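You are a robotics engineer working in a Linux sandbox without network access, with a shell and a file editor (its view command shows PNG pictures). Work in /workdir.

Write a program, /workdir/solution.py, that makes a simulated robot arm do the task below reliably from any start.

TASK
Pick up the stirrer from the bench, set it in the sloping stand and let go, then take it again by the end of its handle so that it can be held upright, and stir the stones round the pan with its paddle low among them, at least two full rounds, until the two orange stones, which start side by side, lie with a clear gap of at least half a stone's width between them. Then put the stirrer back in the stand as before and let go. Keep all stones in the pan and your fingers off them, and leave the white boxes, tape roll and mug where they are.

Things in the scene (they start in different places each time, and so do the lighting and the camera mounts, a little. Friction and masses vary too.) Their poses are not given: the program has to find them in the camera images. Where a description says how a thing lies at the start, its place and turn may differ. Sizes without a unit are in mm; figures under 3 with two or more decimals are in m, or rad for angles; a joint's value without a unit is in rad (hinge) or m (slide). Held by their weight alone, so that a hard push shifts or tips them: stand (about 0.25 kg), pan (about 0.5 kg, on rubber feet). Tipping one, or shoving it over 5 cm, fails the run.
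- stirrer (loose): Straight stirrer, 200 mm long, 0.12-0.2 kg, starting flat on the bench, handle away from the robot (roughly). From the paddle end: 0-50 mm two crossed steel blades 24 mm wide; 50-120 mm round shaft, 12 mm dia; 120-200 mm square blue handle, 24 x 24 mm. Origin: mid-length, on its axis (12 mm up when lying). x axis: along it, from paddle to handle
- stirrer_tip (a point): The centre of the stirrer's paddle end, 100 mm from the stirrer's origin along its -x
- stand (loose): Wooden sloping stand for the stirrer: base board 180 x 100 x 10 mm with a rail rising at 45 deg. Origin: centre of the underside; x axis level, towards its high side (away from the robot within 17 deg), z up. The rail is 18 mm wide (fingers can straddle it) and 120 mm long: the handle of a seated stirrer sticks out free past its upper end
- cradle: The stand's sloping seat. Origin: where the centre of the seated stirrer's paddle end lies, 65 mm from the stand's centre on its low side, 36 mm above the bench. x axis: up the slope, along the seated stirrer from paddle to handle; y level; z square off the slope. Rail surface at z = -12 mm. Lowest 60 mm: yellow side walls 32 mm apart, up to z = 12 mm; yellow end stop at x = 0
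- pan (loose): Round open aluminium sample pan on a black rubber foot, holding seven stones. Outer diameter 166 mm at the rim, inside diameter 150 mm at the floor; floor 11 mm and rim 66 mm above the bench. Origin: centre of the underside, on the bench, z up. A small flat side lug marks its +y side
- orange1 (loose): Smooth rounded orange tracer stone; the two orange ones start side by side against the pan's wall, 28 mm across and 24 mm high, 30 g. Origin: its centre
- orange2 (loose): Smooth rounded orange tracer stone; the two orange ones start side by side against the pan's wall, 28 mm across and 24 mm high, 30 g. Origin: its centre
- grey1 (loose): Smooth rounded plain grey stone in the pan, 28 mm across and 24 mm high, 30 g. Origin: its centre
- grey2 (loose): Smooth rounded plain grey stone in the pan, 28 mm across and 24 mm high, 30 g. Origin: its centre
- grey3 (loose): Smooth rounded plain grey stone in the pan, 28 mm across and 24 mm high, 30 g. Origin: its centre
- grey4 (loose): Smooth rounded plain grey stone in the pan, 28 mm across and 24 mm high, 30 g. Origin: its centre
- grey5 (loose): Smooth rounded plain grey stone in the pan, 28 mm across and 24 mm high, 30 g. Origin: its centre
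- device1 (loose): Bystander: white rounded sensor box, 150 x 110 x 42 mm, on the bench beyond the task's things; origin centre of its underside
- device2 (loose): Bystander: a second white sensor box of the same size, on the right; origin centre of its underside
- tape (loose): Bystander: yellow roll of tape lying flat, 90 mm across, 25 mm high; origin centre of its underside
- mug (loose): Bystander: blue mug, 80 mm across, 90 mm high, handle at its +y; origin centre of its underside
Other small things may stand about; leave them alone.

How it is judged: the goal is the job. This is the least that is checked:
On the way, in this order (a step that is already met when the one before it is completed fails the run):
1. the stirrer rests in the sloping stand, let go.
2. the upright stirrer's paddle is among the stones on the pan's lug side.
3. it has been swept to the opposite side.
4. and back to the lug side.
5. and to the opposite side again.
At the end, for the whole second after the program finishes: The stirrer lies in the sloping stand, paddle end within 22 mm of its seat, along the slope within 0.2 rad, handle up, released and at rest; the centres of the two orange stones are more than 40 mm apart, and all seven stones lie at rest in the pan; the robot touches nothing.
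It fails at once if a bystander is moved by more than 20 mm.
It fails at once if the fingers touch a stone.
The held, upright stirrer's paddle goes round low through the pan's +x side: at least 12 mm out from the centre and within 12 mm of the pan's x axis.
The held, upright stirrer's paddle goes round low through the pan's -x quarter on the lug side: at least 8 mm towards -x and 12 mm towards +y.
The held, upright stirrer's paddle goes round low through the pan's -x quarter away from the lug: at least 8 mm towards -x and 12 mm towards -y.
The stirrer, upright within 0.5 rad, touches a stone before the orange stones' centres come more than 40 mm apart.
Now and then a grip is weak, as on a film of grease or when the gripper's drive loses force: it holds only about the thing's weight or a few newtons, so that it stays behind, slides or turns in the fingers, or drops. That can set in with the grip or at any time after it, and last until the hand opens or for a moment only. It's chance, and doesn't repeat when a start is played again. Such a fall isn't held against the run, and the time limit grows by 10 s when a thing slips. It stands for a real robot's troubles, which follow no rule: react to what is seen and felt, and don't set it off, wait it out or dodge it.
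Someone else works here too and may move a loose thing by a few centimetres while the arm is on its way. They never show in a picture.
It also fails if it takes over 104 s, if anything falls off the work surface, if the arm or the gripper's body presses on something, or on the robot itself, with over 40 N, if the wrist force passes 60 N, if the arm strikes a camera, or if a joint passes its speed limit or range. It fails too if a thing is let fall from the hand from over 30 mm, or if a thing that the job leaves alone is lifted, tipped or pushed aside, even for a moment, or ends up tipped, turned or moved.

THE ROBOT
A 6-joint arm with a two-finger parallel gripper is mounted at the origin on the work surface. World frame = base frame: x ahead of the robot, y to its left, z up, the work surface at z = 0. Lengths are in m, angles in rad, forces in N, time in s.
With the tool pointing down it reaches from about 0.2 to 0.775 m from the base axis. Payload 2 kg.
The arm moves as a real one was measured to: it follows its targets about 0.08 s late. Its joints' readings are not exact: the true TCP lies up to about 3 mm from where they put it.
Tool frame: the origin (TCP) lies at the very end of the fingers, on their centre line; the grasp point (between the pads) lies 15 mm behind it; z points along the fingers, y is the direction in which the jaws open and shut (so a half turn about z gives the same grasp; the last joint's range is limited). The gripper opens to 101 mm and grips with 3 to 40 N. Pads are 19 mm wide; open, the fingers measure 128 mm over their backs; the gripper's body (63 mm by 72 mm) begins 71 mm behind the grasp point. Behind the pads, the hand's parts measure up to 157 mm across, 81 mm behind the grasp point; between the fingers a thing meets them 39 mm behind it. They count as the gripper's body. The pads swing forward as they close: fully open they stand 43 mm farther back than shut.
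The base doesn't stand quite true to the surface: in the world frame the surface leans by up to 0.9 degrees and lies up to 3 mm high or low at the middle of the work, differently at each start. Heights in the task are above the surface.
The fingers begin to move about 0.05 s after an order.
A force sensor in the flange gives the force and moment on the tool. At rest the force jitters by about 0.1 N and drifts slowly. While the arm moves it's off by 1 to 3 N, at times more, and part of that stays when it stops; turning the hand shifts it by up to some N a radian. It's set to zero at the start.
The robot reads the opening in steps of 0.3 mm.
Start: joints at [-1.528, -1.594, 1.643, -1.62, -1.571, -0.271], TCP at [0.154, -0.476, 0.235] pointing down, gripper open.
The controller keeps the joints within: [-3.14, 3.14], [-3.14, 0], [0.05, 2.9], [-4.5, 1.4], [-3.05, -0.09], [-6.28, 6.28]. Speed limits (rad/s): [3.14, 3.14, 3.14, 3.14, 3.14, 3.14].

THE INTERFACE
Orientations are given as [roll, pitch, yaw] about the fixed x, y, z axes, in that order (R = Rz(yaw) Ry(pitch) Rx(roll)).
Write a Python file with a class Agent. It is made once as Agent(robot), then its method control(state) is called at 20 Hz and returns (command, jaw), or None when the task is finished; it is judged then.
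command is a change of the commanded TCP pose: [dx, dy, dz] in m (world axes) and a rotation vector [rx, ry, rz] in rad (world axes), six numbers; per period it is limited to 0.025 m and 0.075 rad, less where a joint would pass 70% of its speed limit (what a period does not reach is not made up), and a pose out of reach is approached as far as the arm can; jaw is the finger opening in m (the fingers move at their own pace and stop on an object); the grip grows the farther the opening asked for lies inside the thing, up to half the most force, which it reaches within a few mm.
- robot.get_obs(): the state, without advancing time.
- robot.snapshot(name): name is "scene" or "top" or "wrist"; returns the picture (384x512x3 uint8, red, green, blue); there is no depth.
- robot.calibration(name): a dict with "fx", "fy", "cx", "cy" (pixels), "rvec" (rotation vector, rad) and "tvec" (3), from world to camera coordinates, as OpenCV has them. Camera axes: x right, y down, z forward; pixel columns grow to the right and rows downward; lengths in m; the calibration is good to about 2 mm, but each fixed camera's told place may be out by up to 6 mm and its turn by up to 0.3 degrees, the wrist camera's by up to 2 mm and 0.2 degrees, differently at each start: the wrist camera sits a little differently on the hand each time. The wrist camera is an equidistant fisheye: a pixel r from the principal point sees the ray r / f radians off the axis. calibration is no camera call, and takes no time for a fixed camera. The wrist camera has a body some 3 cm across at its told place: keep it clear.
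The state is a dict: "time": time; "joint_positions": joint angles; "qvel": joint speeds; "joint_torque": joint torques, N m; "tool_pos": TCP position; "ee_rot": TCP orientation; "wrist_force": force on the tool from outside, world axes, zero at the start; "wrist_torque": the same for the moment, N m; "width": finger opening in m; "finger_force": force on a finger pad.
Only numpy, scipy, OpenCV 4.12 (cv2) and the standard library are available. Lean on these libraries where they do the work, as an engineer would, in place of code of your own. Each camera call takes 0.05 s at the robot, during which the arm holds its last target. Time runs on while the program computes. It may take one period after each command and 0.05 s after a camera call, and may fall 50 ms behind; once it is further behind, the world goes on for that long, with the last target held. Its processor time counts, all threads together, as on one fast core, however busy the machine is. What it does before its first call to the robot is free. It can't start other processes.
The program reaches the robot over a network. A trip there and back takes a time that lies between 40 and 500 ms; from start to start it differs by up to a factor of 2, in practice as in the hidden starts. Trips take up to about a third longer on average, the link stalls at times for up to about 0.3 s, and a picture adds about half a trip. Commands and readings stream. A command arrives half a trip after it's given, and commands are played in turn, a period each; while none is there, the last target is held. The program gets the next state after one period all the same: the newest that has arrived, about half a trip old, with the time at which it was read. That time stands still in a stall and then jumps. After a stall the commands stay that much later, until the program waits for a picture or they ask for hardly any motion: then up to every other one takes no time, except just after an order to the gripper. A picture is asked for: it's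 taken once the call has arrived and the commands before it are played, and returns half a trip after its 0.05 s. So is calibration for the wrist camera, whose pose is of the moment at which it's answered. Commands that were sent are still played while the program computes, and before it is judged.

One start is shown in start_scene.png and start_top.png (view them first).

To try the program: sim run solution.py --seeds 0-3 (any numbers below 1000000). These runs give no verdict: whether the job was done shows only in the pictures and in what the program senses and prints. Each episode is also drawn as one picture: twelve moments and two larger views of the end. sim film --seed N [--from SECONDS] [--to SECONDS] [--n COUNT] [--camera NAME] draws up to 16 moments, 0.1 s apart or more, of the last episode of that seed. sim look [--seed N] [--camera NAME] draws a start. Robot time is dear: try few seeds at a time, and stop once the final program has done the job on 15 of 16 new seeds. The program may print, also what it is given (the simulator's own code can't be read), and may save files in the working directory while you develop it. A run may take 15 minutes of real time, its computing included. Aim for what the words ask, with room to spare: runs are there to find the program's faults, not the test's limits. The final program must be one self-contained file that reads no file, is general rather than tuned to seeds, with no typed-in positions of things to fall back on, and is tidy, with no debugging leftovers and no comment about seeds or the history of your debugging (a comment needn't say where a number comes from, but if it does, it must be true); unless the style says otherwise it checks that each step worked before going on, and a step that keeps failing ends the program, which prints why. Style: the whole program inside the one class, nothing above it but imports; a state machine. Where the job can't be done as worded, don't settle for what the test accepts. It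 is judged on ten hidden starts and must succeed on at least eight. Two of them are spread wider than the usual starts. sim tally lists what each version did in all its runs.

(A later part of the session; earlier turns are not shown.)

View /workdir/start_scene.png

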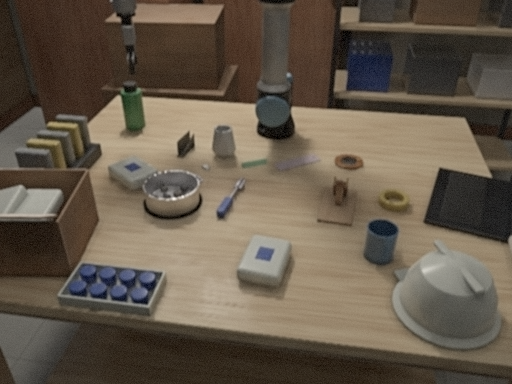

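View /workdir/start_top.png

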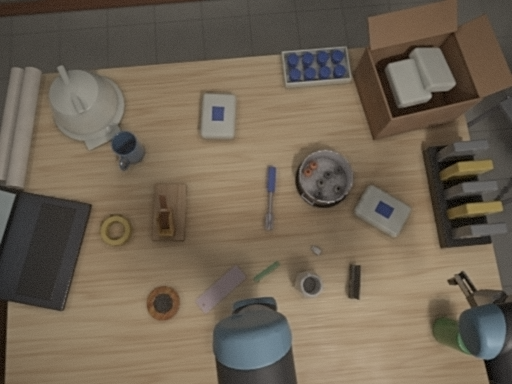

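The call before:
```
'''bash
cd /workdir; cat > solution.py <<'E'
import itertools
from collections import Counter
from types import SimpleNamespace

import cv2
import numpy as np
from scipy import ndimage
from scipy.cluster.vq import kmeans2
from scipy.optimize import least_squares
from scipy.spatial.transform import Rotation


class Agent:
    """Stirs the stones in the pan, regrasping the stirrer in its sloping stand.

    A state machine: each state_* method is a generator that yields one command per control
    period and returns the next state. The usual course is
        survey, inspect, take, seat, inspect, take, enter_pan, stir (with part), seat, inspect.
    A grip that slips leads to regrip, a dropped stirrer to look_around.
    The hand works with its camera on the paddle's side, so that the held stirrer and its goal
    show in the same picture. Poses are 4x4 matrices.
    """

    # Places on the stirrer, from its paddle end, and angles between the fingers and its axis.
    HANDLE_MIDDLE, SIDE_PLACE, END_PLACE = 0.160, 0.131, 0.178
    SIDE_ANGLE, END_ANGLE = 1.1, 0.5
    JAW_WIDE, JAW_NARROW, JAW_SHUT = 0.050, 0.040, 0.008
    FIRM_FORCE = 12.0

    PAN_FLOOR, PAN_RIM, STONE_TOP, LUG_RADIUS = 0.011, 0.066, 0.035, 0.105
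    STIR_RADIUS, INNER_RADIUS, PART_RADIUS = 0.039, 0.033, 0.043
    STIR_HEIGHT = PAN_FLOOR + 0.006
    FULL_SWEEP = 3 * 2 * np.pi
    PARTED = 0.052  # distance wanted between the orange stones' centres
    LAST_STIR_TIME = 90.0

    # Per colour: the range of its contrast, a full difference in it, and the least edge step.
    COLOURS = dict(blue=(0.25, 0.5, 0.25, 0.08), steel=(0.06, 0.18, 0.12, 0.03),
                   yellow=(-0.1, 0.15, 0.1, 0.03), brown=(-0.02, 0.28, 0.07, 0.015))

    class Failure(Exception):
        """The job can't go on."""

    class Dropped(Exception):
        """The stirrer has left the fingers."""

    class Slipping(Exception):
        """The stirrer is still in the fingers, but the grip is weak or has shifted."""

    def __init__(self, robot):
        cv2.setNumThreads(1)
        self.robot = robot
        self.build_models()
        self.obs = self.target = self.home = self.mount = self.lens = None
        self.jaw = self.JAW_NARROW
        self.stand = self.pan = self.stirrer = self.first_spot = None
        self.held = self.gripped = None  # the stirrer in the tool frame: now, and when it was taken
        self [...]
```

View /workdir/m.png

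View /workdir/m2.png

```text
-0.4 -0.4 -0.4 -0.4 -0.4 -0.4 -0.4 -0.18 -0.4 -0.4 -0.4 -0.18 -0.4 -0.4 -0.4 -0.4 -0.4 -0.4 -0.4 -0.4 -0.18 -0.4 -0.4 -0.4 -0.4 -0.4 -0.4 -0.4 -0.4 -0.4 -0.4 -0.18 -0.4 -0.18 -0.4 -0.18 -0.4 -0.4 -0.4 -0.4 [[1.    1.    0.856 0.922 0.955 1.    0.976 1.    1.    1.    0.965 0.998 1.    0.986 1.    1.    1.    0.964 1.    0.97  1.    0.891 0.995 0.985 0.984 0.886 0.815 0.839 0.971 0.897 1.    0.99
  1.    1.    0.993 0.788 0.893 0.973 0.891 0.994]
 [0.922 0.981 0.88  0.957 0.938 0.914 0.947 0.869 0.901 0.922 0.987 0.965 0.913 0.938 0.884 0.962 0.886 0.955 0.976 0.962 0.935 0.859 0.951 0.968 0.894 0.942 0.96  0.956 0.96  0.921 0.905 0.969
  0.875 0.974 0.987 0.929 0.981 0.954 0.864 0.896]
 [0.998 0.962 0.962 0.964 0.936 0.969 0.919 0.98  0.992 0.979 0.933 0.942 0.999 0.992 0.974 0.99  1.    0.934 0.932 0.881 0.994 0.851 0.999 0.989 0.963 0.857 0.938 0.993 0.992 0.992 0.966 0.97
  0.999 0.946 0.981 0.958 0.989 0.991 0.955 0.984]] 0.4912559986114502
6 [0.119 0.001 0.044] 202.88106734260484 0.05944037437438965 True 0.09442138671875 True 0.1765289306640625 [ 0.53  -0.346  0.   ]
7 [0.119 0.    0.045] 203.12774779050727 0.04882693290710449 False 0.07291460037231445 True 0.16559958457946777 [ 0.531 -0.348  0.001]
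18 [0.081 0.    0.145] 242.25861425113504 0.05328011512756348 True 0.0944371223449707 False 0.1687166690826416 [ 0.531 -0.347  0.004]
21 [0.073 0.    0.146] 244.66757455504234 0.030465126037597656 True 0.07604169845581055 False 0.13647150993347168 [ 0.531 -0.347  0.004]
30 [0.087 0.    0.144] 240.31771387893386 0.04548525810241699 True 0.08574724197387695 False 0.14808106422424316 [ 0.531 -0.347  0.004]
32 [ 0.09  -0.     0.145] 239.999543227239 0.04956698417663574 False 0.07253265380859375 True 0.1595008373260498 [ 0.532 -0.349  0.003]
```

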